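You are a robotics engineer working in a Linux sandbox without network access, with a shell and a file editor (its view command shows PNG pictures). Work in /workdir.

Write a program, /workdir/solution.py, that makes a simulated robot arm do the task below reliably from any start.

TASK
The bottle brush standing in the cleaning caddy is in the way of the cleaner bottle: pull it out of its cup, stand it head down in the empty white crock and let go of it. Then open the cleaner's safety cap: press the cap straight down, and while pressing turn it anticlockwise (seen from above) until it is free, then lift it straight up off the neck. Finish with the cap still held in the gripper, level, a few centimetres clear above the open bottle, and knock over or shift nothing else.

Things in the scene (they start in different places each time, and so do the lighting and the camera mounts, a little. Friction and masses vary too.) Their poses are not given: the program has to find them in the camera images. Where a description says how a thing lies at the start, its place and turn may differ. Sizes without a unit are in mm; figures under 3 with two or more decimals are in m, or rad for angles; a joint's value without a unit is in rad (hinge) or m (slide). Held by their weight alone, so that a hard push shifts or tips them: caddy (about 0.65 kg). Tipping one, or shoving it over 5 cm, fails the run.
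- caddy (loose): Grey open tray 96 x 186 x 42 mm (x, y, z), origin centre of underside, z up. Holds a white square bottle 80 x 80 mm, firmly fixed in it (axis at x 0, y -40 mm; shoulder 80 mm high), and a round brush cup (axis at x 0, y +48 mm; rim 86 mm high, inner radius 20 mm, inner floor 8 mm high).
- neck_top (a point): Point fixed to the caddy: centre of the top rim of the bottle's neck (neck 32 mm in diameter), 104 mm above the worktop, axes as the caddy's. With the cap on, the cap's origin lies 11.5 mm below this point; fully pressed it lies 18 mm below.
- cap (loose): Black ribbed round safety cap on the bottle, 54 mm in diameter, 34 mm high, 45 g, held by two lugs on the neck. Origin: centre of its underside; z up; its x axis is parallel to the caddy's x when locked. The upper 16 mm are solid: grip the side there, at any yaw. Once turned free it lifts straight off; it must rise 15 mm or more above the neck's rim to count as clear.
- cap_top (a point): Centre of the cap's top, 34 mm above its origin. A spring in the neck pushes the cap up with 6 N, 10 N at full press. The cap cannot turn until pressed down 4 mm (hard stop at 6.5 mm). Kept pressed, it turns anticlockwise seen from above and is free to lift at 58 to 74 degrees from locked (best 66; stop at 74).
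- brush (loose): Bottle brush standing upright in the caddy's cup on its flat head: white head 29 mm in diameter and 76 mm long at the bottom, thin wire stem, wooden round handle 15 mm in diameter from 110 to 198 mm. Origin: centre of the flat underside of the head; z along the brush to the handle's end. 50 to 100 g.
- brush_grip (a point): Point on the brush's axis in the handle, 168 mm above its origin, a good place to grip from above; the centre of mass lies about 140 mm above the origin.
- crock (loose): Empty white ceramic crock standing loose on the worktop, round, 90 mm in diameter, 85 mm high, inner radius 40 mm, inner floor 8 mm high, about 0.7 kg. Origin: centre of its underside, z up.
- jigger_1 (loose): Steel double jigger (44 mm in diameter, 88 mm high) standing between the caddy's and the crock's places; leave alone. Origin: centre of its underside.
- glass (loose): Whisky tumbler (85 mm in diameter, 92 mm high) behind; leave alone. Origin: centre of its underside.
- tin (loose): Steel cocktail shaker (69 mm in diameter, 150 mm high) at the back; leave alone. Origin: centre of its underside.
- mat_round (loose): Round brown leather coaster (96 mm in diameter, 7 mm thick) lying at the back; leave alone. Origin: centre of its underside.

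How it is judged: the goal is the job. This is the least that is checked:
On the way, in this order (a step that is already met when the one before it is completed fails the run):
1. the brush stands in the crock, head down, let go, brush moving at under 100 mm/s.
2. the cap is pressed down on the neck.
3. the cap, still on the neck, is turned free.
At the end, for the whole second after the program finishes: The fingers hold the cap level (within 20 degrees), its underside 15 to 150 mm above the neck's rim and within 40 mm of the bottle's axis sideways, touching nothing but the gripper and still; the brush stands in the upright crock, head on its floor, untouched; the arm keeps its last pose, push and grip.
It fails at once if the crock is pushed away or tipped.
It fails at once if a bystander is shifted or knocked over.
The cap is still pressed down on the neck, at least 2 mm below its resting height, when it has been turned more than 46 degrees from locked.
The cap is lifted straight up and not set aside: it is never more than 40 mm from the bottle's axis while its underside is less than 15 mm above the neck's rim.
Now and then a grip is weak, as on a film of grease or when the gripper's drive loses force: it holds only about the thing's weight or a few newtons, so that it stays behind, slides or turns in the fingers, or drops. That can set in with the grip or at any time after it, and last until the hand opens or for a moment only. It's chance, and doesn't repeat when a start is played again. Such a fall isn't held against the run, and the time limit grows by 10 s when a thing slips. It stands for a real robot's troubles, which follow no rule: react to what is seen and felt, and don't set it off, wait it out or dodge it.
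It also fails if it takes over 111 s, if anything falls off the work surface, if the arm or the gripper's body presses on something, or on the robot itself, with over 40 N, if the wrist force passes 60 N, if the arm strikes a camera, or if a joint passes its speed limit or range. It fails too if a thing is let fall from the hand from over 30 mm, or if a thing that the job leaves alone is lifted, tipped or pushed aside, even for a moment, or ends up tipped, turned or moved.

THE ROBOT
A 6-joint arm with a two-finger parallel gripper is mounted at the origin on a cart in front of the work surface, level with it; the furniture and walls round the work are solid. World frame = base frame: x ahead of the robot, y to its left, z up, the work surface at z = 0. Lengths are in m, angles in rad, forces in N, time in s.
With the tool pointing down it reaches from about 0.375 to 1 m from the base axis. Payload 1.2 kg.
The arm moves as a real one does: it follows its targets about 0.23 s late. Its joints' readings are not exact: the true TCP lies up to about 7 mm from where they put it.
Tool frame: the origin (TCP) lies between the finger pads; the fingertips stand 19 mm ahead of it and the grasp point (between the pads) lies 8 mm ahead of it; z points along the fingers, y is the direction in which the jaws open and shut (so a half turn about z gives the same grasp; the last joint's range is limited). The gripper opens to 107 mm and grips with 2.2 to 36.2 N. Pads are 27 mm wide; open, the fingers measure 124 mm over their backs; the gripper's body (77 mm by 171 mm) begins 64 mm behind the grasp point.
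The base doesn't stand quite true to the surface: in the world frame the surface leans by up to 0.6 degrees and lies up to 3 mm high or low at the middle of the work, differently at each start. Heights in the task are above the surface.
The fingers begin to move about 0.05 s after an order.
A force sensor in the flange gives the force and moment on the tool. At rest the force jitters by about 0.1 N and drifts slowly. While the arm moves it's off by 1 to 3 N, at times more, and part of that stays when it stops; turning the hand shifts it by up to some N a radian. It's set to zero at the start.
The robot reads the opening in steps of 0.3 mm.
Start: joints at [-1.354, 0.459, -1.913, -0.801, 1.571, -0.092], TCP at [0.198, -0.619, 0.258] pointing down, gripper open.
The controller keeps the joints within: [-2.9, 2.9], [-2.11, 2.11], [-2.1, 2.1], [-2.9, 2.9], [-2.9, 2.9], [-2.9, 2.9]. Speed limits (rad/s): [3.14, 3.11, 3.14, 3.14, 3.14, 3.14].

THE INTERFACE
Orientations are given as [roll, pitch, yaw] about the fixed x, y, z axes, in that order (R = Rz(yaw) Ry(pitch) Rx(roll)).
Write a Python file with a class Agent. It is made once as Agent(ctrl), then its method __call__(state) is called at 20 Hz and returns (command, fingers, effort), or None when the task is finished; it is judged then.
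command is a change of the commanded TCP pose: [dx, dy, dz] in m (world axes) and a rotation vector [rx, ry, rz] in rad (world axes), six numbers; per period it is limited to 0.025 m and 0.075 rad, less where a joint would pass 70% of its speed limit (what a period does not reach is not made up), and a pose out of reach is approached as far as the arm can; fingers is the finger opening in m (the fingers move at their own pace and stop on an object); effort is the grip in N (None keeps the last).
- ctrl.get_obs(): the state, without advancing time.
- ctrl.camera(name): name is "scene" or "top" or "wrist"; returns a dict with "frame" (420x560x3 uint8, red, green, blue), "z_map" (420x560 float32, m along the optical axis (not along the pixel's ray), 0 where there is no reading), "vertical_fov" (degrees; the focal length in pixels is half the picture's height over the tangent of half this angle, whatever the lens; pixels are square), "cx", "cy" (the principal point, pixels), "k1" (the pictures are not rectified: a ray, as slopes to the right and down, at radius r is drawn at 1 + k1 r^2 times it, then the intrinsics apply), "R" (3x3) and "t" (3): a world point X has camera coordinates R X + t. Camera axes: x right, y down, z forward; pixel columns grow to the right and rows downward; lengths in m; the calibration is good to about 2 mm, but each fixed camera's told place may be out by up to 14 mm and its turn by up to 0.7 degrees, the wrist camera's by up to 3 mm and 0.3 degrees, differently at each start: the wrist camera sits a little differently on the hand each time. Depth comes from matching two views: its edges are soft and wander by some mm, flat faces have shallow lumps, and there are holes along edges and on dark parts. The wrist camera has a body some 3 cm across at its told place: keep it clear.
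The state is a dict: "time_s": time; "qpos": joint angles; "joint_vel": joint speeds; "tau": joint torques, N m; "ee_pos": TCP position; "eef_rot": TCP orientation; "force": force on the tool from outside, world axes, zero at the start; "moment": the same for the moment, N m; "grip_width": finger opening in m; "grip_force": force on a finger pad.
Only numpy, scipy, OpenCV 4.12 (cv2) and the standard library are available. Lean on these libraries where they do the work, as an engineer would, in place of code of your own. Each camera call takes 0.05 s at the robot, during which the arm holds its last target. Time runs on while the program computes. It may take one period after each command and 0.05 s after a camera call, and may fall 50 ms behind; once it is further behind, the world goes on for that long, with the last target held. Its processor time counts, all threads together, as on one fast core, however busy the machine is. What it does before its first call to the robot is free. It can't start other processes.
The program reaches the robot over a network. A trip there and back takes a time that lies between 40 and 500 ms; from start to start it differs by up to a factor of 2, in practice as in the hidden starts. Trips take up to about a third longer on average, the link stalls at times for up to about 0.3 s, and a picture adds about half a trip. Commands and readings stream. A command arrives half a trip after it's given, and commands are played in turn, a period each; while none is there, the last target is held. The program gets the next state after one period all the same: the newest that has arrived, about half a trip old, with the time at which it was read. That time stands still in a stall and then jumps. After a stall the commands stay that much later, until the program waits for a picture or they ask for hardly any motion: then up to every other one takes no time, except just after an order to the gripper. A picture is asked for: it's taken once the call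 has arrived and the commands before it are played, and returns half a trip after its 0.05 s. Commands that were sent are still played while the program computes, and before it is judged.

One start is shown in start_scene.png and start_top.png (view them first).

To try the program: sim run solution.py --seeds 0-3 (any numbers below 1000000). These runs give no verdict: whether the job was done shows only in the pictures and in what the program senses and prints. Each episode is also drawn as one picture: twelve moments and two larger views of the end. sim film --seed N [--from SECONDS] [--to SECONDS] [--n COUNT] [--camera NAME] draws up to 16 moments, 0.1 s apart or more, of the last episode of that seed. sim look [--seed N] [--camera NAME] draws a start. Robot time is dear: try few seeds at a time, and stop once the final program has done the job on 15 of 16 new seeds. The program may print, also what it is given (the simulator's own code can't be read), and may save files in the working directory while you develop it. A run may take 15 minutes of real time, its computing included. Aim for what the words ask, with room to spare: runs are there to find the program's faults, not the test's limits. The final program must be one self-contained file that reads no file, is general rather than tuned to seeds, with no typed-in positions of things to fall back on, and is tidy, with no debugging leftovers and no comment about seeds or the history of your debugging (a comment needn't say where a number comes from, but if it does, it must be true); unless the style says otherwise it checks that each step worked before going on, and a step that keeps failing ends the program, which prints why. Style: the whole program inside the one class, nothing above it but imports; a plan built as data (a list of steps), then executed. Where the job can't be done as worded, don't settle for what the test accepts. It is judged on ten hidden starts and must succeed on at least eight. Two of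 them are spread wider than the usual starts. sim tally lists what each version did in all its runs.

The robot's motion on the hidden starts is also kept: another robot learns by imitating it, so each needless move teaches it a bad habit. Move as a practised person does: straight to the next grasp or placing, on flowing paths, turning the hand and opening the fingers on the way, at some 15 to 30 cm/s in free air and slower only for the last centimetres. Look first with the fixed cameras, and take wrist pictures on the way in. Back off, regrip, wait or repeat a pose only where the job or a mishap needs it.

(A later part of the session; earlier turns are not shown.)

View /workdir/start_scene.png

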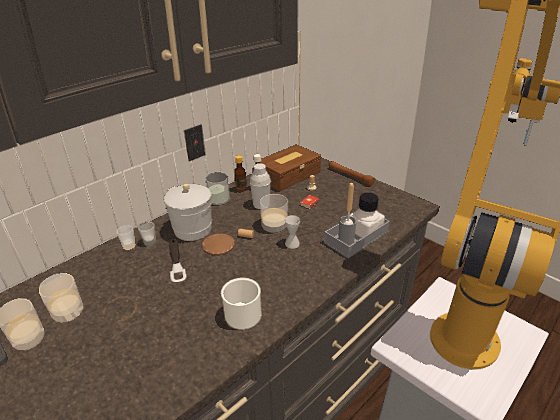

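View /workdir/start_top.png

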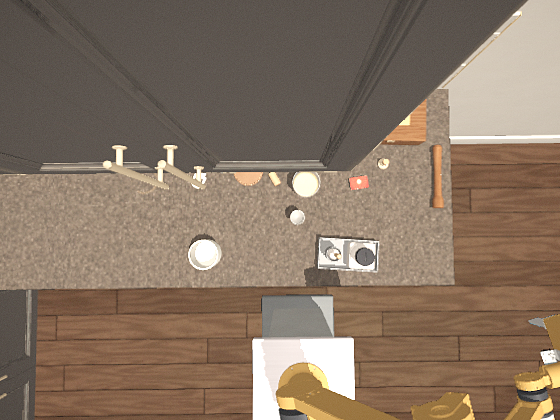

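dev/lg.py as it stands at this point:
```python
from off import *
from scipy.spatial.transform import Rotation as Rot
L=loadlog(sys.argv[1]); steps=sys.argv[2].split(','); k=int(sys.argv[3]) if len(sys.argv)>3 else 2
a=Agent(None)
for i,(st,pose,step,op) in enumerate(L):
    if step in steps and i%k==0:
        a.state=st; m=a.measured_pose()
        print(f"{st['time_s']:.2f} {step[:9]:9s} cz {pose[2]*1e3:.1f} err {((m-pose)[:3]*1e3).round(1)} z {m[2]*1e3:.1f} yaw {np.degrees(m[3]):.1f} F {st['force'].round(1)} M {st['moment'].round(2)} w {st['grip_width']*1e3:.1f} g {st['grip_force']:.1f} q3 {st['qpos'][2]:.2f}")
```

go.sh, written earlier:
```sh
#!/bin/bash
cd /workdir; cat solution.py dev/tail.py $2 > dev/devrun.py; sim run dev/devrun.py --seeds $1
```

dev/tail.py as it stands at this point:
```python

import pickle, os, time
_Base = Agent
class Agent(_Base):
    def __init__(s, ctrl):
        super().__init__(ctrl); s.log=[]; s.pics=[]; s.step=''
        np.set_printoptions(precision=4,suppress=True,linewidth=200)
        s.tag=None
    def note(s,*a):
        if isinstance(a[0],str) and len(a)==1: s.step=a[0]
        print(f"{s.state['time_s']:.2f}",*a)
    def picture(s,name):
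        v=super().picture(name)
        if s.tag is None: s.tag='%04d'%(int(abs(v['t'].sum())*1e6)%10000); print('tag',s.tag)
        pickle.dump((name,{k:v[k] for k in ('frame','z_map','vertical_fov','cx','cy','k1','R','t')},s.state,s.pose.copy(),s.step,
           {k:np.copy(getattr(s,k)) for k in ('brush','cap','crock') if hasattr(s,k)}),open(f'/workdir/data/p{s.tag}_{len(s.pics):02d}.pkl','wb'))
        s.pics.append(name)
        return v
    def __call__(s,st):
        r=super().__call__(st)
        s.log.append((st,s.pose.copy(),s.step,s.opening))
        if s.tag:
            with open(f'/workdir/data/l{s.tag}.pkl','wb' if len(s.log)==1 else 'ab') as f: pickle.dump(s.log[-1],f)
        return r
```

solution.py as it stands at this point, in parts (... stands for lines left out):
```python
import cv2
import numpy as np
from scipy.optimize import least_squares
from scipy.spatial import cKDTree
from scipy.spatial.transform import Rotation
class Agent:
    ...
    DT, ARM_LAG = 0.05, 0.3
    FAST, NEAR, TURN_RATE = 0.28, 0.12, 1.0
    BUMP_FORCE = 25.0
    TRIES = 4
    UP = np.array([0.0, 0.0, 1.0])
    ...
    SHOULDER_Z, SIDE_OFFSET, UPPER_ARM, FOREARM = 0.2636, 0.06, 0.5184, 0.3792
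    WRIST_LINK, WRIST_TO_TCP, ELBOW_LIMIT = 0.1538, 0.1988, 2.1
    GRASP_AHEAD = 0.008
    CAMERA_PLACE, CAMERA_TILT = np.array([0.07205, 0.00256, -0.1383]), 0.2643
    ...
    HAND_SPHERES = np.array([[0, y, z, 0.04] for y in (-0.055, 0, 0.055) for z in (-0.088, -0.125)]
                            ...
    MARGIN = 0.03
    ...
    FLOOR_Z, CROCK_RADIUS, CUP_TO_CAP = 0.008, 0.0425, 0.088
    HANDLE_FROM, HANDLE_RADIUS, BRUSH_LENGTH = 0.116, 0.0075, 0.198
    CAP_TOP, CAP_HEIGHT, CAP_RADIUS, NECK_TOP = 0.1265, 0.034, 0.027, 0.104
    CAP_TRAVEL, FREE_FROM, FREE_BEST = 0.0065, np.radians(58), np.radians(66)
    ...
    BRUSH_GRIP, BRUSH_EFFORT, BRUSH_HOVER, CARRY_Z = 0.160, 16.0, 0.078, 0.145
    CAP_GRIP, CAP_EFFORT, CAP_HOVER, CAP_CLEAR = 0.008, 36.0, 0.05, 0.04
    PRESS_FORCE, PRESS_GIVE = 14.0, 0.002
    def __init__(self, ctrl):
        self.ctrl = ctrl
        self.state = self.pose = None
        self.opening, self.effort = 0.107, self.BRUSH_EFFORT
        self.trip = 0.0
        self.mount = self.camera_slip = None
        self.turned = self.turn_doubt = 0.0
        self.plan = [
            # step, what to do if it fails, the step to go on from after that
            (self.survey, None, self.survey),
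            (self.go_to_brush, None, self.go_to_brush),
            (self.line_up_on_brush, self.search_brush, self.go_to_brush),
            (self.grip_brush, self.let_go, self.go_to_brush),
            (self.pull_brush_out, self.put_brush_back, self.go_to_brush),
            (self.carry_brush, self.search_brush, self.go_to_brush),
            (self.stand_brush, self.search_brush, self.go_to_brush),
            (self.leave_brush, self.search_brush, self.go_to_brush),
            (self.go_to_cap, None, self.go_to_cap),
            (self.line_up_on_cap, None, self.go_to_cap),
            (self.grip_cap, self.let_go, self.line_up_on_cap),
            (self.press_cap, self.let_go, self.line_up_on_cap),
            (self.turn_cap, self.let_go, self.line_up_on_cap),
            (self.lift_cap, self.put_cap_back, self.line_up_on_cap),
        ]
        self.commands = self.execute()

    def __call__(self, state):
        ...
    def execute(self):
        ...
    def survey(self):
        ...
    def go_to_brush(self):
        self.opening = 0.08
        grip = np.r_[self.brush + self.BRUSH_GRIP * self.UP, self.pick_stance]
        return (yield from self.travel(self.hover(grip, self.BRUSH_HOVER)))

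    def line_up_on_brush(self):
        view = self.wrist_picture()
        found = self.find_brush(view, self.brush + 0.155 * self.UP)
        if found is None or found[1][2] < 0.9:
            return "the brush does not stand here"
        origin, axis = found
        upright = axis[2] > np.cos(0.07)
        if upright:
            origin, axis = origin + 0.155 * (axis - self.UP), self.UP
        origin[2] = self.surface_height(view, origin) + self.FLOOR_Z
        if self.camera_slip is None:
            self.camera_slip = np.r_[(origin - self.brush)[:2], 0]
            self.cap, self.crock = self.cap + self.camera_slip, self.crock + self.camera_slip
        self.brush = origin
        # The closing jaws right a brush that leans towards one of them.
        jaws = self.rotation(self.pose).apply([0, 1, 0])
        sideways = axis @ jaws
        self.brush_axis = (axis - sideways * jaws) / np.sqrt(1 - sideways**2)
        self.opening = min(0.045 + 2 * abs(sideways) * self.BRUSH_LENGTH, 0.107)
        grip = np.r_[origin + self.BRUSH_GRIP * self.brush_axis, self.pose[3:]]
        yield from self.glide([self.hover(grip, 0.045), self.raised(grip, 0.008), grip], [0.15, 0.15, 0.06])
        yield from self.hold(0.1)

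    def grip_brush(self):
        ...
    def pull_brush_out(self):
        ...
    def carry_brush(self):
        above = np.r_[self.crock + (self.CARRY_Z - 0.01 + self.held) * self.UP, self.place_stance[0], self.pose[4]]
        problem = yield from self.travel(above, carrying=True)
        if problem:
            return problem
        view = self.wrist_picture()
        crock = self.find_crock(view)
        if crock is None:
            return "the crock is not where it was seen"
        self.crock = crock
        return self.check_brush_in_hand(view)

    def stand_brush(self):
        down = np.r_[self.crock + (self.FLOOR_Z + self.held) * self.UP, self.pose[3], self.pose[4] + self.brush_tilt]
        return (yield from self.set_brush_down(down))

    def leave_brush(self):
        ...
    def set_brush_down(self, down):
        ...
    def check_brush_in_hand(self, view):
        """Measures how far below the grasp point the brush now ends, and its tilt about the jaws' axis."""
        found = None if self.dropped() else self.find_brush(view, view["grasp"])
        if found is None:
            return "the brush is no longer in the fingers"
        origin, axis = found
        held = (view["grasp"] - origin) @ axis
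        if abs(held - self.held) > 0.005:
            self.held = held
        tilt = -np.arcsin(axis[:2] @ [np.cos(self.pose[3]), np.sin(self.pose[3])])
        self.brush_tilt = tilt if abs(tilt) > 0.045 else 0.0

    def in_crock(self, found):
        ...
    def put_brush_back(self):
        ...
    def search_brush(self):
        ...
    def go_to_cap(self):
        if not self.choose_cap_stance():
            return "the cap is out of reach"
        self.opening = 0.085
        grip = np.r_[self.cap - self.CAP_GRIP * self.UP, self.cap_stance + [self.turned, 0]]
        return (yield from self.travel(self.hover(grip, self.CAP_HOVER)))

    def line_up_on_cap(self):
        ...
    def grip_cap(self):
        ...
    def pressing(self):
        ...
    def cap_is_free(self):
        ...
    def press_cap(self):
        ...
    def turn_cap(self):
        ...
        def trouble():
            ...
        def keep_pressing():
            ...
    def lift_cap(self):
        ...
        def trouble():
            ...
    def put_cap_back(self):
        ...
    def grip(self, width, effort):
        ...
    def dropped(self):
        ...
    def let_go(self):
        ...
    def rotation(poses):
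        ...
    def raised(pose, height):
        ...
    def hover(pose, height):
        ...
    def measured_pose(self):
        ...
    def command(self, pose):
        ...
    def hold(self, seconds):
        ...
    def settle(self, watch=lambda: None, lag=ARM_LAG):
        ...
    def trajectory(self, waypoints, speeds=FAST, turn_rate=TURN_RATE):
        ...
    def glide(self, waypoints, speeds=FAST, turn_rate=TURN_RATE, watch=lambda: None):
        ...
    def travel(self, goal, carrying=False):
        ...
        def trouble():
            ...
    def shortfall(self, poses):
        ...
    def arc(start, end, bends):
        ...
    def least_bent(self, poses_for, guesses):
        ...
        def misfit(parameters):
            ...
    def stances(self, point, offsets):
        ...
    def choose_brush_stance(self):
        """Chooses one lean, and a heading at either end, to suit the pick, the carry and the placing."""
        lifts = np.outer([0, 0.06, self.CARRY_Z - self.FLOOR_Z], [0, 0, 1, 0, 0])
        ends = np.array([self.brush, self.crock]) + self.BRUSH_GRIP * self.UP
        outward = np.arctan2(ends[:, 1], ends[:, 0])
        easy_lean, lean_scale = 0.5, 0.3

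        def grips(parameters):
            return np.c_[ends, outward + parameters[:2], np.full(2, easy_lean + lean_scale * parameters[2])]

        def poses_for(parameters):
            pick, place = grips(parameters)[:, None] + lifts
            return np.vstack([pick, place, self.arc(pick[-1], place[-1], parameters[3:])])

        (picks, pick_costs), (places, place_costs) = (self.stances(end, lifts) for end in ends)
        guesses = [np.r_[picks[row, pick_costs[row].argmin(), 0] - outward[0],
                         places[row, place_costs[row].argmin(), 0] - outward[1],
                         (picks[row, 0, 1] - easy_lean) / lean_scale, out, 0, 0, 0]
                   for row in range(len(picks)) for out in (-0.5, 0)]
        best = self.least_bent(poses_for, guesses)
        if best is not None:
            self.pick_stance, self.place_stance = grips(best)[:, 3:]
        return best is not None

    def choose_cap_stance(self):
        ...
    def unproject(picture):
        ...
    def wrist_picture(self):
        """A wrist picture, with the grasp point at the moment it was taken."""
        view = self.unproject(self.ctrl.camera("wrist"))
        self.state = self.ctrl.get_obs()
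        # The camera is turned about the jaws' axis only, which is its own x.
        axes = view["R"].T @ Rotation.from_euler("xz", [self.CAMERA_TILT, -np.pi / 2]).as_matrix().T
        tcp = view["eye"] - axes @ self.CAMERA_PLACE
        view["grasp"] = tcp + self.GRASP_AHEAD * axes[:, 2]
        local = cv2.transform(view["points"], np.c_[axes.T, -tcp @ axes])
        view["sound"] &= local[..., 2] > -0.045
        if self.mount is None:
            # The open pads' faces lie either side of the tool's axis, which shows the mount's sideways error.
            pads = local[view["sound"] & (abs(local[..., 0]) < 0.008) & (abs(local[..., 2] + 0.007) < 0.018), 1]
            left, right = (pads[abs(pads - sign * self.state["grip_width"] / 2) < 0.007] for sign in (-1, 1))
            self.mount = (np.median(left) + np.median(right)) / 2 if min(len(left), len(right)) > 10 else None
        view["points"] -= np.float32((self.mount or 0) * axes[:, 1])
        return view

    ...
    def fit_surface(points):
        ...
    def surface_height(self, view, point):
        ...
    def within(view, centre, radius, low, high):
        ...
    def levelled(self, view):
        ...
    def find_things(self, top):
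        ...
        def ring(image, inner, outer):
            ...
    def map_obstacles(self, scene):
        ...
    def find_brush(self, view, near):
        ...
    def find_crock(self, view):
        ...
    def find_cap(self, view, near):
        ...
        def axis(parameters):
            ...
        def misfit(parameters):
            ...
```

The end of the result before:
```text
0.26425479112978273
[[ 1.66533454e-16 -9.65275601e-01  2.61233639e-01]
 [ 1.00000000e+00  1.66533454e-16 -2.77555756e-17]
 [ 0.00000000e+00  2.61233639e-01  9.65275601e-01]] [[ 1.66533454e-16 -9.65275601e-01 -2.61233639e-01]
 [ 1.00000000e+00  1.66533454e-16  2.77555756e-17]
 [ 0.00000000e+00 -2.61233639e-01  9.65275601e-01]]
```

```bash
cd /workdir; sed -i 's/\[self.CAMERA_TILT, -np.pi \/ 2\]/[-self.CAMERA_TILT, np.pi \/ 2]/' solution.py
cat > dev/tail.py <<'E'

import pickle, os, time, functools
_Base = Agent
class _Ctrl:
    def __init__(s,c,a): s.c=c; s.a=a; s.n=0
    def get_obs(s): return s.c.get_obs()
    def camera(s,name):
        v=s.c.camera(name); a=s.a
        if a.tag is None: a.tag='%04d'%(int(abs(v['t'].sum())*1e6)%10000); print('tag',a.tag); os.system
        pickle.dump((name,v,s.c.get_obs(),a.pose.copy(),a.step,{k:np.copy(getattr(a,k)) for k in ('brush','cap','crock') if hasattr(a,k)}),open(f'/workdir/data/p{a.tag}_{s.n:02d}.pkl','wb'))
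        s.n+=1
        return v
class Agent(_Base):
    def __init__(s, ctrl):
        super().__init__(_Ctrl(ctrl,s)); s.nlog=0; s.step=''; s.tag=None; s.marks=[]
        np.set_printoptions(precision=3,suppress=True,linewidth=200)
    def __call__(s,st):
        r=super().__call__(st)
        g=s.commands; names=[]
        while g is not None and hasattr(g,'gi_yieldfrom'): names.append(g.__name__); g=g.gi_yieldfrom
        step=names[1] if len(names)>1 else ''
        if step!=s.step: s.marks.append(f"{step}@{st['time_s']:.1f}"); s.t_step=st['time_s']
        s.step=step; s.nlog+=1
        if s.tag:
            with open(f'/workdir/data/l{s.tag}.pkl','wb' if s.nlog==1 else 'ab') as f: pickle.dump((st,s.pose.copy(),s.step,s.opening),f)
        if r is None:
            print(' '.join(s.marks))
            print({k:getattr(s,k,None) for k in ('trip','mount','camera_slip','held','brush_tilt')})
            print('brush',s.brush,'cap',s.cap,'crock',s.crock,'stances',*[np.degrees(getattr(s,k,0)).round() for k in ('pick_stance','place_stance','cap_stance')])
        return s.inject(r) if r is not None else None
    def inject(s,r): return r
E
sed -i 's/; os.system$//' dev/tail.py; rm data/p[0-9]*; dev/go.sh 1-4
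```

```text
seed 1: ran (22.23 s, 0.11 s of it while the program computed)
  peaks (forces smoothed over 0.04 s; joint_speed as a share of its limit): {'wrist_N': 27.16, 'joint_speed': 0.21}
  printed:
    tag 6899
    20.8 s, done: the brush stands in the crock and the cap is held clear.
    go_to_brush@0.0 line_up_on_brush@4.0 grip_brush@5.4 pull_brush_out@5.9 carry_brush@6.9 stand_brush@9.1 leave_brush@11.0 go_to_cap@11.8 line_up_on_cap@13.7 grip_cap@15.1 press_cap@15.5 turn_cap@17.0 lift_cap@19.2 @20.5
    {'trip': np.float64(0.18333333333333332), 'mount': np.float32(-0.0017079785), 'camera_slip': array([ 0.013, -0.022,  0.   ]), 'held': 0.16, 'brush_tilt': 0.0}
    brush [0.429 0.154 0.014] cap [0.473 0.079 0.132] crock [ 0.54  -0.249  0.005] stances [21. 38.] [-27.  38.] [-24.  45.]
seed 2: ran (23.87 s, 0.07 s of it while the program computed)
  peaks (forces smoothed over 0.04 s; joint_speed as a share of its limit): {'wrist_N': 22.32, 'joint_speed': 0.22}
  printed:
    tag 9371
    22.4 s, done: the brush stands in the crock and the cap is held clear.
    go_to_brush@0.0 line_up_on_brush@4.7 grip_brush@6.1 pull_brush_out@6.7 carry_brush@7.6 stand_brush@10.3 leave_brush@12.3 go_to_cap@13.2 line_up_on_cap@15.3 grip_cap@16.5 press_cap@17.0 turn_cap@18.4 lift_cap@20.7 @22.0
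    {'trip': np.float64(0.23886666666666664), 'mount': np.float32(0.00051919185), 'camera_slip': array([-0.013, -0.006,  0.   ]), 'held': 0.16, 'brush_tilt': 0.0}
    brush [0.526 0.286 0.012] cap [0.521 0.205 0.13 ] crock [ 0.411 -0.167 -0.001] stances [89. 39.] [-19.  39.] [-12.  25.]
seed 3: ran (26.87 s, 0.07 s of it while the program computed)
  peaks (forces smoothed over 0.04 s; joint_speed as a share of its limit): {'wrist_N': 19.76, 'joint_speed': 0.21}
  printed:
    tag 4372
    18.2 s, press_cap: the cap does not go down to its stop (-3 N)
    25.5 s, done: the brush stands in the crock and the cap is held clear.
    go_to_brush@0.0 line_up_on_brush@4.7 grip_brush@6.1 pull_brush_out@6.6 carry_brush@7.6 stand_brush@10.2 leave_brush@12.4 go_to_cap@13.1 line_up_on_cap@15.4 grip_cap@16.6 press_cap@17.1 let_go@18.2 line_up_on_cap@18.6 grip_cap@19.3 press_cap@19.8 turn_cap@21.4 lift_cap@23.8 @25.1
    {'trip': np.float64(0.21106666666666665), 'mount': np.float32(0.0001967419), 'camera_slip': array([-0.002,  0.003,  0.   ]), 'held': 0.16, 'brush_tilt': 0.0}
    brush [0.483 0.346 0.01 ] cap [0.493 0.256 0.129] crock [ 0.513 -0.166 -0.   ] stances [55. 26.] [-22.  26.] [-5. 25.]
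seed 4: ran (21.04 s, 0.13 s of it while the program computed)
  peaks (forces smoothed over 0.04 s; joint_speed as a share of its limit): {'wrist_N': 29.5, 'joint_speed': 0.23}
  printed:
    tag 6576
    19.6 s, done: the brush stands in the crock and the cap is held clear.
    go_to_brush@0.0 line_up_on_brush@3.0 grip_brush@4.4 pull_brush_out@4.9 carry_brush@5.8 stand_brush@7.8 leave_brush@9.7 go_to_cap@10.5 line_up_on_cap@12.8 grip_cap@13.9 press_cap@14.3 turn_cap@15.8 lift_cap@18.0 @19.3
    {'trip': np.float64(0.1888666666666667), 'mount': np.float32(0.00015649013), 'camera_slip': array([0.01 , 0.004, 0.   ]), 'held': 0.16, 'brush_tilt': 0.0}
    brush [ 0.461 -0.13   0.012] cap [ 0.416 -0.209  0.132] crock [0.407 0.204 0.003] stances [-18.  40.] [27. 40.] [-59.  50.]
seed 1 drawn, picture: /workdir/pics/film_14_1.png
seed 2 drawn, picture: /workdir/pics/film_14_2.png
seed 3 drawn, picture: /workdir/pics/film_14_3.png
seed 4 drawn, picture: /workdir/pics/film_14_4.png
4 run
```

View /workdir/pics/film_14_3.png

```bash
cd /workdir; python3 dev/lg.py 4372 grip_cap,press_cap,let_go,line_up_on_cap 2 | cut -c1-140 | tail -55; python3 dev/lg.py 6576 grip_brush,stand_brush,press_cap,turn_cap 3 | cut -c1-140
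```

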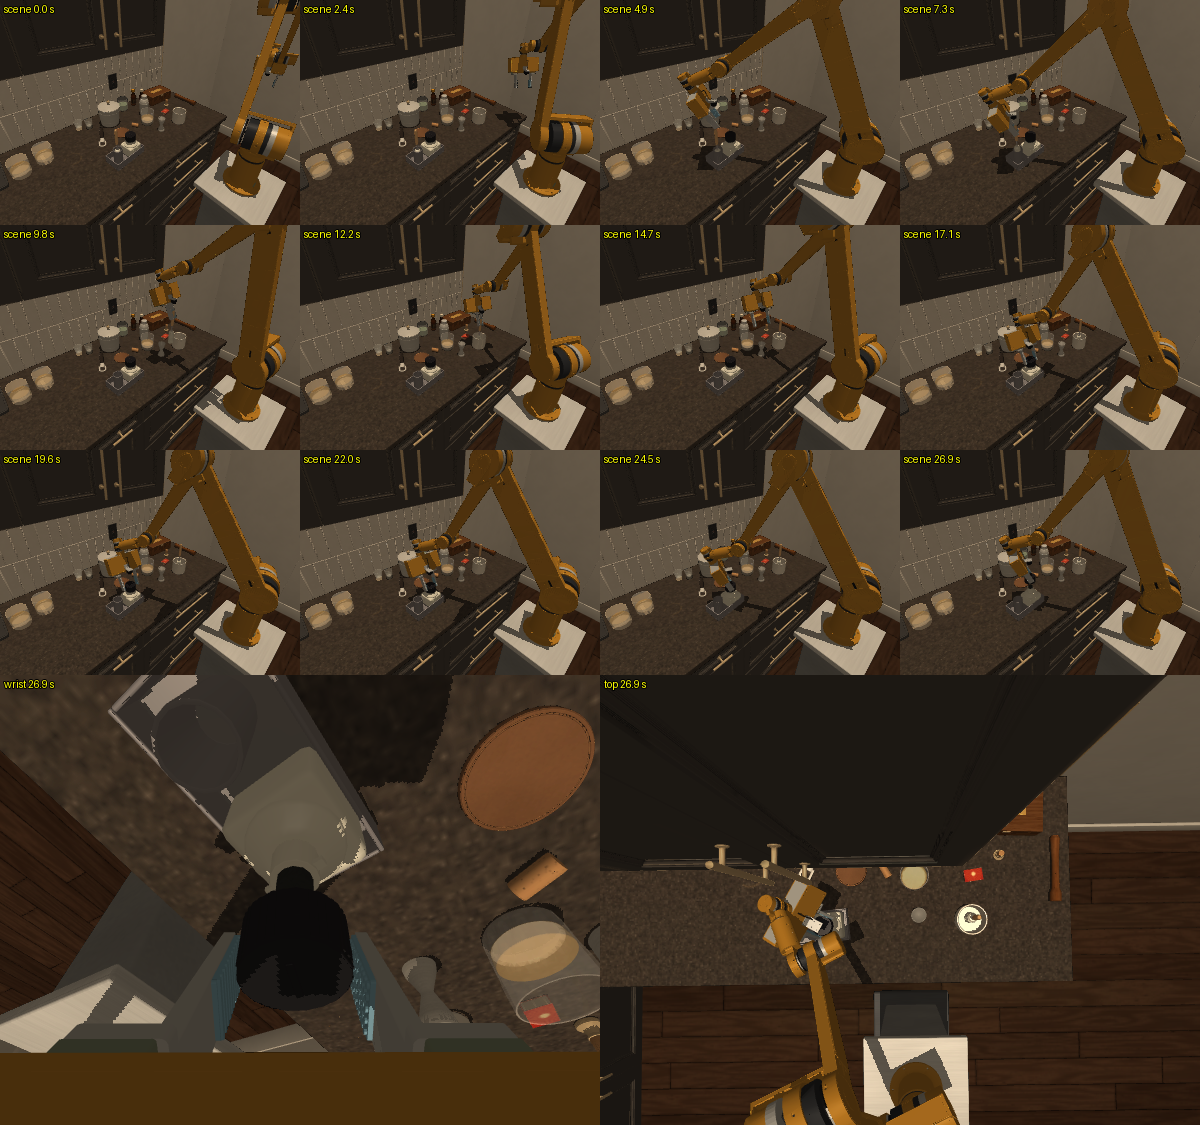

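```text
15.39 line_up_o cz 167.7 err [  5.4 -69.4  23.9] z 191.6 yaw -7.8 F [-0.1  0.7 -0.2] M [-0.02 -0.27  0.  ] w 85.0 g 0.0 q3 -1.98
15.86 line_up_o cz 159.5 err [-0.2 -2.9 10.6] z 170.1 yaw -5.2 F [-1.3 -0.2 -0.4] M [-0.   -0.26 -0.  ] w 85.0 g 0.0 q3 -1.96
15.96 line_up_o cz 147.6 err [ 0.4 -1.  22.1] z 169.7 yaw -5.2 F [-1.1 -0.5  0. ] M [-0.01 -0.27  0.  ] w 85.0 g 0.0 q3 -1.95
16.06 line_up_o cz 136.0 err [ 2.9 -0.5 33.4] z 169.4 yaw -5.2 F [-1.3 -0.7 -0. ] M [-0.01 -0.25 -0.01] w 82.5 g 0.0 q3 -1.95
16.17 line_up_o cz 126.4 err [ 5.6 -0.2 42.1] z 168.5 yaw -5.2 F [-1.1 -0.3  0.4] M [-0.   -0.24 -0.  ] w 75.8 g 0.0 q3 -1.95
16.27 line_up_o cz 121.8 err [ 6.5 -0.  42.4] z 164.2 yaw -5.1 F [-0.9  0.2  1.4] M [-0.01 -0.26 -0.01] w 75.2 g 0.0 q3 -1.96
16.36 line_up_o cz 120.6 err [ 5.8 -0.2 35.6] z 156.1 yaw -5.2 F [-1.3 -0.6  0.6] M [-0.   -0.27 -0.  ] w 75.2 g 0.0 q3 -1.96
16.46 line_up_o cz 120.6 err [ 4.1 -0.5 24.7] z 145.2 yaw -5.2 F [-1.3 -0.1  0.3] M [-0.01 -0.28 -0.  ] w 75.2 g 0.0 q3 -1.98
16.56 grip_cap  cz 120.6 err [ 2.  -0.6 14.5] z 135.0 yaw -5.1 F [-1.2 -0.1 -0.2] M [-0.01 -0.27  0.01] w 75.2 g 0.0 q3 -1.99
16.66 grip_cap  cz 120.6 err [ 0.7 -0.5  7.2] z 127.8 yaw -5.1 F [-1.4 -0.1  0.2] M [ 0.   -0.26 -0.01] w 75.2 g 0.0 q3 -1.99
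16.76 grip_cap  cz 120.6 err [ 0.3 -0.4  3.4] z 123.9 yaw -5.1 F [-0.9 -0.1  0.1] M [-0.   -0.29 -0.01] w 75.2 g 0.0 q3 -2.00
16.86 grip_cap  cz 120.6 err [ 0.3 -0.3  1.8] z 122.4 yaw -5.1 F [-1.4  0.1 -0. ] M [ 0.   -0.26 -0.01] w 72.7 g 0.0 q3 -2.00
16.96 grip_cap  cz 120.6 err [ 0.3 -0.3  1.3] z 121.8 yaw -5.1 F [-1.2  0.1  0.5] M [ 0.   -0.26 -0.  ] w 55.4 g 0.0 q3 -2.00
17.06 press_cap cz 120.4 err [ 0.3 -0.2  1.3] z 121.7 yaw -5.1 F [-2.3 -0.9  4. ] M [-0.14  0.24  0.08] w 53.3 g 36.0 q3 -2.00
17.16 press_cap cz 119.1 err [ 0.3 -0.2  2.6] z 121.7 yaw -5.1 F [-0.5  0.8 -1. ] M [ 0.13 -0.5  -0.04] w 53.3 g 36.0 q3 -2.00
17.26 press_cap cz 117.1 err [ 0.3 -0.2  4.2] z 121.2 yaw -5.1 F [-0.9  0.2  1. ] M [ 0.05 -0.25 -0.03] w 53.9 g 9.1 q3 -2.00
17.36 press_cap cz 115.1 err [ 0.3 -0.2  5.9] z 120.9 yaw -5.1 F [-0.9  0.5  1.1] M [ 0.08 -0.28 -0.02] w 53.9 g 8.9 q3 -2.00
17.47 press_cap cz 113.5 err [ 0.2 -0.2  7.2] z 120.7 yaw -5.1 F [-1.   0.7  1.1] M [ 0.11 -0.25 -0.03] w 53.9 g 8.9 q3 -2.00
17.56 press_cap cz 113.2 err [ 0.1 -0.2  6.9] z 120.1 yaw -5.1 F [-1.2  0.8  1.1] M [ 0.13 -0.24 -0.05] w 53.9 g 8.9 q3 -2.00
17.66 press_cap cz 113.2 err [ 0.1 -0.1  5.4] z 118.7 yaw -5.1 F [-0.8  0.3  1.2] M [ 0.14 -0.24 -0.05] w 53.9 g 8.9 q3 -2.00
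17.76 press_cap cz 113.2 err [ 0.  -0.1  3.6] z 116.9 yaw -5.1 F [-0.1  1.2  1.1] M [ 0.17 -0.26 -0.09] w 53.9 g 8.9 q3 -2.00
17.86 press_cap cz 113.2 err [-0.  -0.2  2. ] z 115.2 yaw -5.1 F [-0.8  1.4  1.2] M [ 0.22 -0.24 -0.1 ] w 53.9 g 8.9 q3 -2.01
17.96 press_cap cz 113.2 err [-0.  -0.2  1. ] z 114.2 yaw -5.1 F [-0.7  1.3  1.3] M [ 0.22 -0.24 -0.1 ] w 53.6 g 8.9 q3 -2.01
18.06 press_cap cz 113.2 err [-0.1 -0.2  0.5] z 113.8 yaw -5.1 F [-1.   1.2  0.9] M [ 0.19 -0.23 -0.08] w 53.6 g 8.9 q3 -2.01
18.17 let_go    cz 113.2 err [-0.  -0.2  0.5] z 113.7 yaw -5.1 F [-0.7  1.4  1.2] M [ 0.22 -0.22 -0.09] w 53.6 g 8.9 q3 -2.01
18.26 let_go    cz 113.2 err [-0.  -0.2  0.4] z 113.6 yaw -5.1 F [-0.9  1.4  1.1] M [ 0.22 -0.2  -0.1 ] w 53.6 g 8.9 q3 -2.01
18.36 let_go    cz 113.2 err [-0.  -0.2  0.4] z 113.6 yaw -5.1 F [-0.8  1.8  1.1] M [ 0.23 -0.21 -0.1 ] w 53.6 g 8.9 q3 -2.01
18.46 let_go    cz 113.2 err [-0.  -0.4  0.2] z 113.5 yaw -5.1 F [-0.6  0.   0.2] M [-0.04 -0.3   0.  ] w 56.1 g 0.0 q3 -2.01
18.56 line_up_o cz 114.1 err [-0.1 -0.4 -0.8] z 113.3 yaw -5.1 F [-0.9  0.2  0.1] M [-0.   -0.26 -0.01] w 73.0 g 0.0 q3 -2.01
19.04 line_up_o cz 119.1 err [-0.1 -0.  -5.8] z 113.3 yaw -5.1 F [-0.9 -0.1  0.4] M [-0.02 -0.28 -0.  ] w 80.1 g 0.0 q3 -2.01
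19.13 line_up_o cz 120.7 err [-0.1  0.1 -7.4] z 113.3 yaw -5.1 F [-0.8  0.4  0.3] M [-0.02 -0.25 -0.01] w 80.1 g 0.0 q3 -2.01
19.23 line_up_o cz 120.7 err [-0.1  0.2 -7.4] z 113.3 yaw -5.1 F [-1.2  0.1 -0. ] M [ 0.   -0.27 -0.  ] w 77.9 g 0.0 q3 -2.01
19.33 grip_cap  cz 120.7 err [-0.2  0.1 -7.2] z 113.5 yaw -5.1 F [-1.  -0.1 -0. ] M [-0.01 -0.27  0.  ] w 75.5 g 0.0 q3 -2.01
19.43 grip_cap  cz 120.7 err [-0.3 -0.  -5.1] z 115.6 yaw -5.2 F [-1.1 -0.3  0. ] M [-0.01 -0.27 -0.01] w 75.2 g 0.0 q3 -2.01
19.53 grip_cap  cz 120.7 err [ 0.1 -0.  -2.1] z 118.6 yaw -5.1 F [-0.9 -0.2 -0.1] M [-0.01 -0.25 -0.  ] w 75.2 g 0.0 q3 -2.00
19.63 grip_cap  cz 120.7 err [ 0.1 -0.1 -0.5] z 120.2 yaw -5.1 F [-0.8 -0.  -0.4] M [ 0.   -0.25 -0.  ] w 72.7 g 0.0 q3 -2.00
19.73 grip_cap  cz 120.7 err [ 0.1 -0.2 -0.1] z 120.6 yaw -5.1 F [-1.   0.  -0.4] M [ 0.   -0.28 -0.  ] w 55.4 g 0.0 q3 -2.00
19.83 press_cap cz 120.6 err [ 0.  -0.   0.1] z 120.7 yaw -5.1 F [-0.4  1.4 -1.9] M [ 0.26 -0.47 -0.12] w 53.3 g 36.0 q3 -2.00
19.93 press_cap cz 119.2 err [ 0.1 -0.1  1.5] z 120.7 yaw -5.1 F [-0.6  1.9 -1.8] M [ 0.27 -0.49 -0.13] w 53.3 g 36.0 q3 -2.00
20.03 press_cap cz 117.2 err [-0.  -0.2  3.5] z 120.7 yaw -5.1 F [-0.5  1.3 -2.7] M [ 0.22 -0.55 -0.12] w 53.3 g 36.0 q3 -2.00
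20.13 press_cap cz 115.2 err [-0.  -0.2  5.5] z 120.7 yaw -5.1 F [-0.6  1.3 -3.2] M [ 0.2  -0.59 -0.1 ] w 53.3 g 36.0 q3 -2.00
20.23 press_cap cz 113.3 err [-0.1 -0.3  7.4] z 120.7 yaw -5.1 F [-0.5  1.3 -3.1] M [ 0.2  -0.58 -0.12] w 53.3 g 36.0 q3 -2.00
20.33 press_cap cz 112.3 err [-0.  -0.2  8.4] z 120.7 yaw -5.1 F [-2.7  0.5 -0.3] M [ 0.05 -0.03 -0.04] w 53.3 g 36.0 q3 -2.00
20.43 press_cap cz 112.2 err [ 0.  -0.3  7.9] z 120.1 yaw -5.1 F [-5.1 -0.9  5.7] M [-0.13  0.89  0.09] w 53.3 g 36.0 q3 -2.00
20.53 press_cap cz 112.2 err [ 0.  -0.3  6.2] z 118.4 yaw -5.1 F [-5.1 -0.8  6.6] M [-0.15  0.96  0.1 ] w 53.3 g 36.0 q3 -2.01
20.64 press_cap cz 112.2 err [ 0.1 -0.2  4.3] z 116.5 yaw -5.1 F [-5.2 -1.   7.9] M [-0.17  1.08  0.11] w 53.3 g 36.0 q3 -2.01
20.73 press_cap cz 112.2 err [ 0.1 -0.3  3. ] z 115.2 yaw -5.1 F [-6.  -1.4  8.8] M [-0.18  1.18  0.11] w 53.3 g 36.0 q3 -2.01
20.84 press_cap cz 112.2 err [ 0.2 -0.2  2.3] z 114.5 yaw -5.1 F [-5.5 -1.5  9. ] M [-0.2   1.23  0.12] w 53.3 g 36.0 q3 -2.01
20.93 press_cap cz 112.2 err [ 0.1 -0.2  2. ] z 114.2 yaw -5.1 F [-5.6 -1.7  9.5] M [-0.22  1.27  0.13] w 53.3 g 36.0 q3 -2.01
21.03 press_cap cz 111.8 err [ 0.1 -0.2  2.3] z 114.1 yaw -5.1 F [-5.5 -1.2  9.6] M [-0.21  1.28  0.15] w 53.3 g 36.0 q3 -2.01
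21.13 press_cap cz 111.4 err [ 0.1 -0.2  2.7] z 114.0 yaw -5.1 F [-5.7 -1.4  9.5] M [-0.21  1.29  0.14] w 53.3 g 36.0 q3 -2.01
21.24 press_cap cz 111.4 err [ 0.1 -0.2  2.7] z 114.0 yaw -5.1 F [-5.9 -1.2  9.9] M [-0.22  1.33  0.14] w 53.3 g 36.0 q3 -2.01
21.33 press_cap cz 111.4 err [ 0.1 -0.2  2.6] z 114.0 yaw -5.1 F [-6.1 -1.8  9.7] M [-0.24  1.36  0.14] w 53.3 g 36.0 q3 -2.01
4.37 grip_brus cz 172.4 err [ 3.1 -1.5 14.8] z 187.2 yaw -18.2 F [ 2.8 -1.  -1.3] M [-0.13 -0.48  0.03] w 45.0 g 0.0 q3 -1.93
4.52 grip_brus cz 172.4 err [ 0.9 -0.6  5.1] z 177.5 yaw -18.2 F [ 2.6 -1.  -0.7] M [-0.15 -0.48  0.02] w 45.0 g 0.0 q3 -1.94
4.67 grip_brus cz 172.4 err [ 0.5 -0.4  1.9] z 174.3 yaw -18.2 F [ 3.  -1.2 -0.8] M [-0.14 -0.47  0.03] w 39.1 g 0.0 q3 -1.95
4.82 grip_brus cz 172.4 err [ 0.3 -0.4  1.1] z 173.5 yaw -18.3 F [ 3.  -1.3  2.9] M [-0.07 -0.07  0.05] w 14.5 g 16.0 q3 -1.95
8.20 stand_bru cz 290.9 err [ 0.3 -2.6  5. ] z 295.9 yaw 26.2 F [ 4.8 -0.2 -1.8] M [ 0.27 -0.57  0.07] w 14.5 g 16.0 q3 -1.86
8.35 stand_bru cz 273.2 err [-1.3  4.3 22.3] z 295.6 yaw 26.4 F [ 4.4 -0.  -1.7] M [ 0.25 -0.55  0.08] w 14.5 g 16.0 q3 -1.86
8.49 stand_bru cz 247.8 err [-2.3  8.4 47.3] z 295.1 yaw 26.4 F [ 4.4  0.3 -0.9] M [ 0.25 -0.54  0.07] w 14.5 g 16.0 q3 -1.86
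8.65 stand_bru cz 218.2 err [-1.7  7.8 70.6] z 288.8 yaw 26.5 F [ 4.8 -0.1 -0.9] M [ 0.25 -0.51  0.08] w 14.5 g 16.0 q3 -1.87
8.80 stand_bru cz 190.9 err [-0.8  4.1 81.4] z 272.3 yaw 26.5 F [ 5.3  0.3 -0.6] M [ 0.25 -0.54  0.08] w 14.5 g 16.0 q3 -1.89
8.95 stand_bru cz 178.1 err [ 0.1  1.4 70.4] z 248.5 yaw 26.5 F [ 5.3  0.6 -0.7] M [ 0.23 -0.53  0.07] w 14.5 g 16.0 q3 -1.93
9.10 stand_bru cz 173.4 err [ 0.4  0.4 47.3] z 220.8 yaw 26.5 F [ 5.  -0.1 -0.2] M [ 0.26 -0.55  0.08] w 14.5 g 16.0 q3 -1.96
9.24 stand_bru cz 170.4 err [-0.  -0.1 26.9] z 197.3 yaw 26.5 F [ 5.4 -0.5 -1.7] M [ 0.27 -0.57  0.09] w 14.5 g 16.0 q3 -1.99
9.40 stand_bru cz 169.9 err [-0.1 -0.3 12.3] z 182.1 yaw 26.5 F [ 4.3  0.2 -1.5] M [ 0.27 -0.56  0.06] w 14.5 g 16.0 q3 -2.00
9.55 stand_bru cz 169.9 err [ 0.2 -0.2  5.9] z 175.8 yaw 26.5 F [ 5.   0.  -0.7] M [ 0.26 -0.54  0.07] w 14.5 g 16.0 q3 -2.01
14.44 press_cap cz 122.1 err [ 0.3 -0.5  2.5] z 124.6 yaw -59.2 F [ 0.5 -1.4  4.4] M [0.13 0.19 0.13] w 53.6 g 36.0 q3 -1.96
14.60 press_cap cz 119.1 err [ 0.3 -0.5  5.4] z 124.5 yaw -59.2 F [ 0.2 -1.4  4.7] M [0.15 0.22 0.13] w 53.6 g 36.0 q3 -1.96
14.75 press_cap cz 116.5 err [ 0.3 -0.5  7.7] z 124.3 yaw -59.2 F [ 0.3 -1.4  5.1] M [0.18 0.23 0.14] w 53.6 g 36.0 q3 -1.96
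14.90 press_cap cz 116.2 err [ 0.3 -0.5  6.7] z 122.8 yaw -59.2 F [ 0.  -1.4  5.7] M [0.28 0.34 0.17] w 53.6 g 36.0 q3 -1.96
15.04 press_cap cz 116.2 err [ 0.3 -0.5  4.3] z 120.5 yaw -59.2 F [-0.2 -2.1  7.3] M [0.42 0.47 0.2 ] w 53.6 g 36.0 q3 -1.97
15.20 press_cap cz 116.2 err [ 0.3 -0.5  2.3] z 118.4 yaw -59.2 F [-0.3 -2.4  8.5] M [0.54 0.57 0.25] w 53.6 g 36.0 q3 -1.97
15.35 press_cap cz 116.2 err [ 0.3 -0.5  1.9] z 118.1 yaw -59.2 F [-1.  -2.7 15.5] M [1.36 1.22 0.36] w 53.6 g 36.0 q3 -1.97
15.50 press_cap cz 115.5 err [ 0.3 -0.5  2.6] z 118.1 yaw -59.2 F [-1.7 -1.7 15.9] M [1.47 1.31 0.42] w 53.6 g 36.0 q3 -1.97
15.65 press_cap cz 115.4 err [ 0.3 -0.5  2.7] z 118.1 yaw -59.2 F [-1.7 -1.6 16. ] M [1.51 1.33 0.4 ] w 53.6 g 36.0 q3 -1.97
15.80 turn_cap  cz 115.4 err [ 0.3 -0.5  2.7] z 118.0 yaw -59.2 F [-2.  -1.5 17.5] M [1.71 1.48 0.45] w 53.6 g 36.0 q3 -1.97
15.94 turn_cap  cz 115.4 err [ 0.3 -0.5  2.7] z 118.0 yaw -59.2 F [-2.8 -1.9 21.1] M [2.09 1.79 0.52] w 53.6 g 36.0 q3 -1.97
16.10 turn_cap  cz 115.4 err [ 0.3 -0.5  2.7] z 118.0 yaw -59.2 F [-3.  -1.7 23. ] M [2.36 1.91 0.46] w 53.6 g 36.0 q3 -1.97
16.25 turn_cap  cz 115.4 err [ 0.3 -0.5  2.7] z 118.0 yaw -58.0 F [-1.7 -0.8 22.2] M [2.34 1.76 0.09] w 53.6 g 36.0 q3 -1.96
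16.40 turn_cap  cz 115.4 err [ 0.4 -0.6  2.6] z 118.0 yaw -54.0 F [-0.2 -0.7 24. ] M [2.37 1.97 0.02] w 53.6 g 36.0 q3 -1.95
16.55 turn_cap  cz 115.4 err [ 0.5 -0.6  2.6] z 118.0 yaw -48.2 F [ 0.2 -1.9 24.2] M [2.2  2.21 0.  ] w 53.6 g 36.0 q3 -1.93
16.70 turn_cap  cz 115.4 err [ 0.6 -0.6  2.6] z 118.0 yaw -41.6 F [ 1.9 -1.5 24.2] M [ 1.98  2.41 -0.05] w 53.6 g 36.0 q3 -1.92
16.85 turn_cap  cz 115.4 err [ 0.6 -0.6  2.6] z 118.0 yaw -34.8 F [ 1.6 -0.9 24.3] M [ 1.71  2.55 -0.1 ] w 53.6 g 36.0 q3 -1.91
16.99 turn_cap  cz 115.4 err [ 0.5 -0.6  2.6] z 118.0 yaw -28.4 F [ 2.6 -1.  22.9] M [ 1.33  2.49 -0.12] w 53.6 g 36.0 q3 -1.91
17.15 turn_cap  cz 115.4 err [ 0.5 -0.8  2.5] z 117.9 yaw -21.1 F [ 2.  -0.1 28.4] M [ 1.42  3.47 -0.2 ] w 53.6 g 36.0 q3 -1.91
17.30 turn_cap  cz 115.5 err [ 0.6 -1.   2.4] z 117.9 yaw -14.2 F [ 1.9  0.7 28.7] M [ 1.05  3.67 -0.25] w 53.6 g 36.0 q3 -1.92
17.45 turn_cap  cz 115.5 err [ 0.8 -1.2  2.3] z 117.9 yaw -7.3 F [ 2.6  0.3 27.9] M [ 0.66  3.71 -0.26] w 53.6 g 36.0 q3 -1.94
17.60 turn_cap  cz 115.5 err [ 0.9 -1.4  2.3] z 117.8 yaw -0.8 F [ 2.9 -0.3 26.9] M [ 0.2   3.55 -0.18] w 53.6 g 36.0 q3 -1.96
17.75 turn_cap  cz 115.5 err [ 1.1 -1.3  2.4] z 117.9 yaw 3.8 F [ 3.1 -0.9 24.1] M [-0.08  3.15 -0.06] w 53.6 g 36.0 q3 -1.97
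17.90 turn_cap  cz 115.5 err [ 1.1 -1.3  2.3] z 117.8 yaw 5.8 F [ 2.6  0.6 23.3] M [-0.08  3.08 -0.17] w 53.6 g 36.0 q3 -1.98
```

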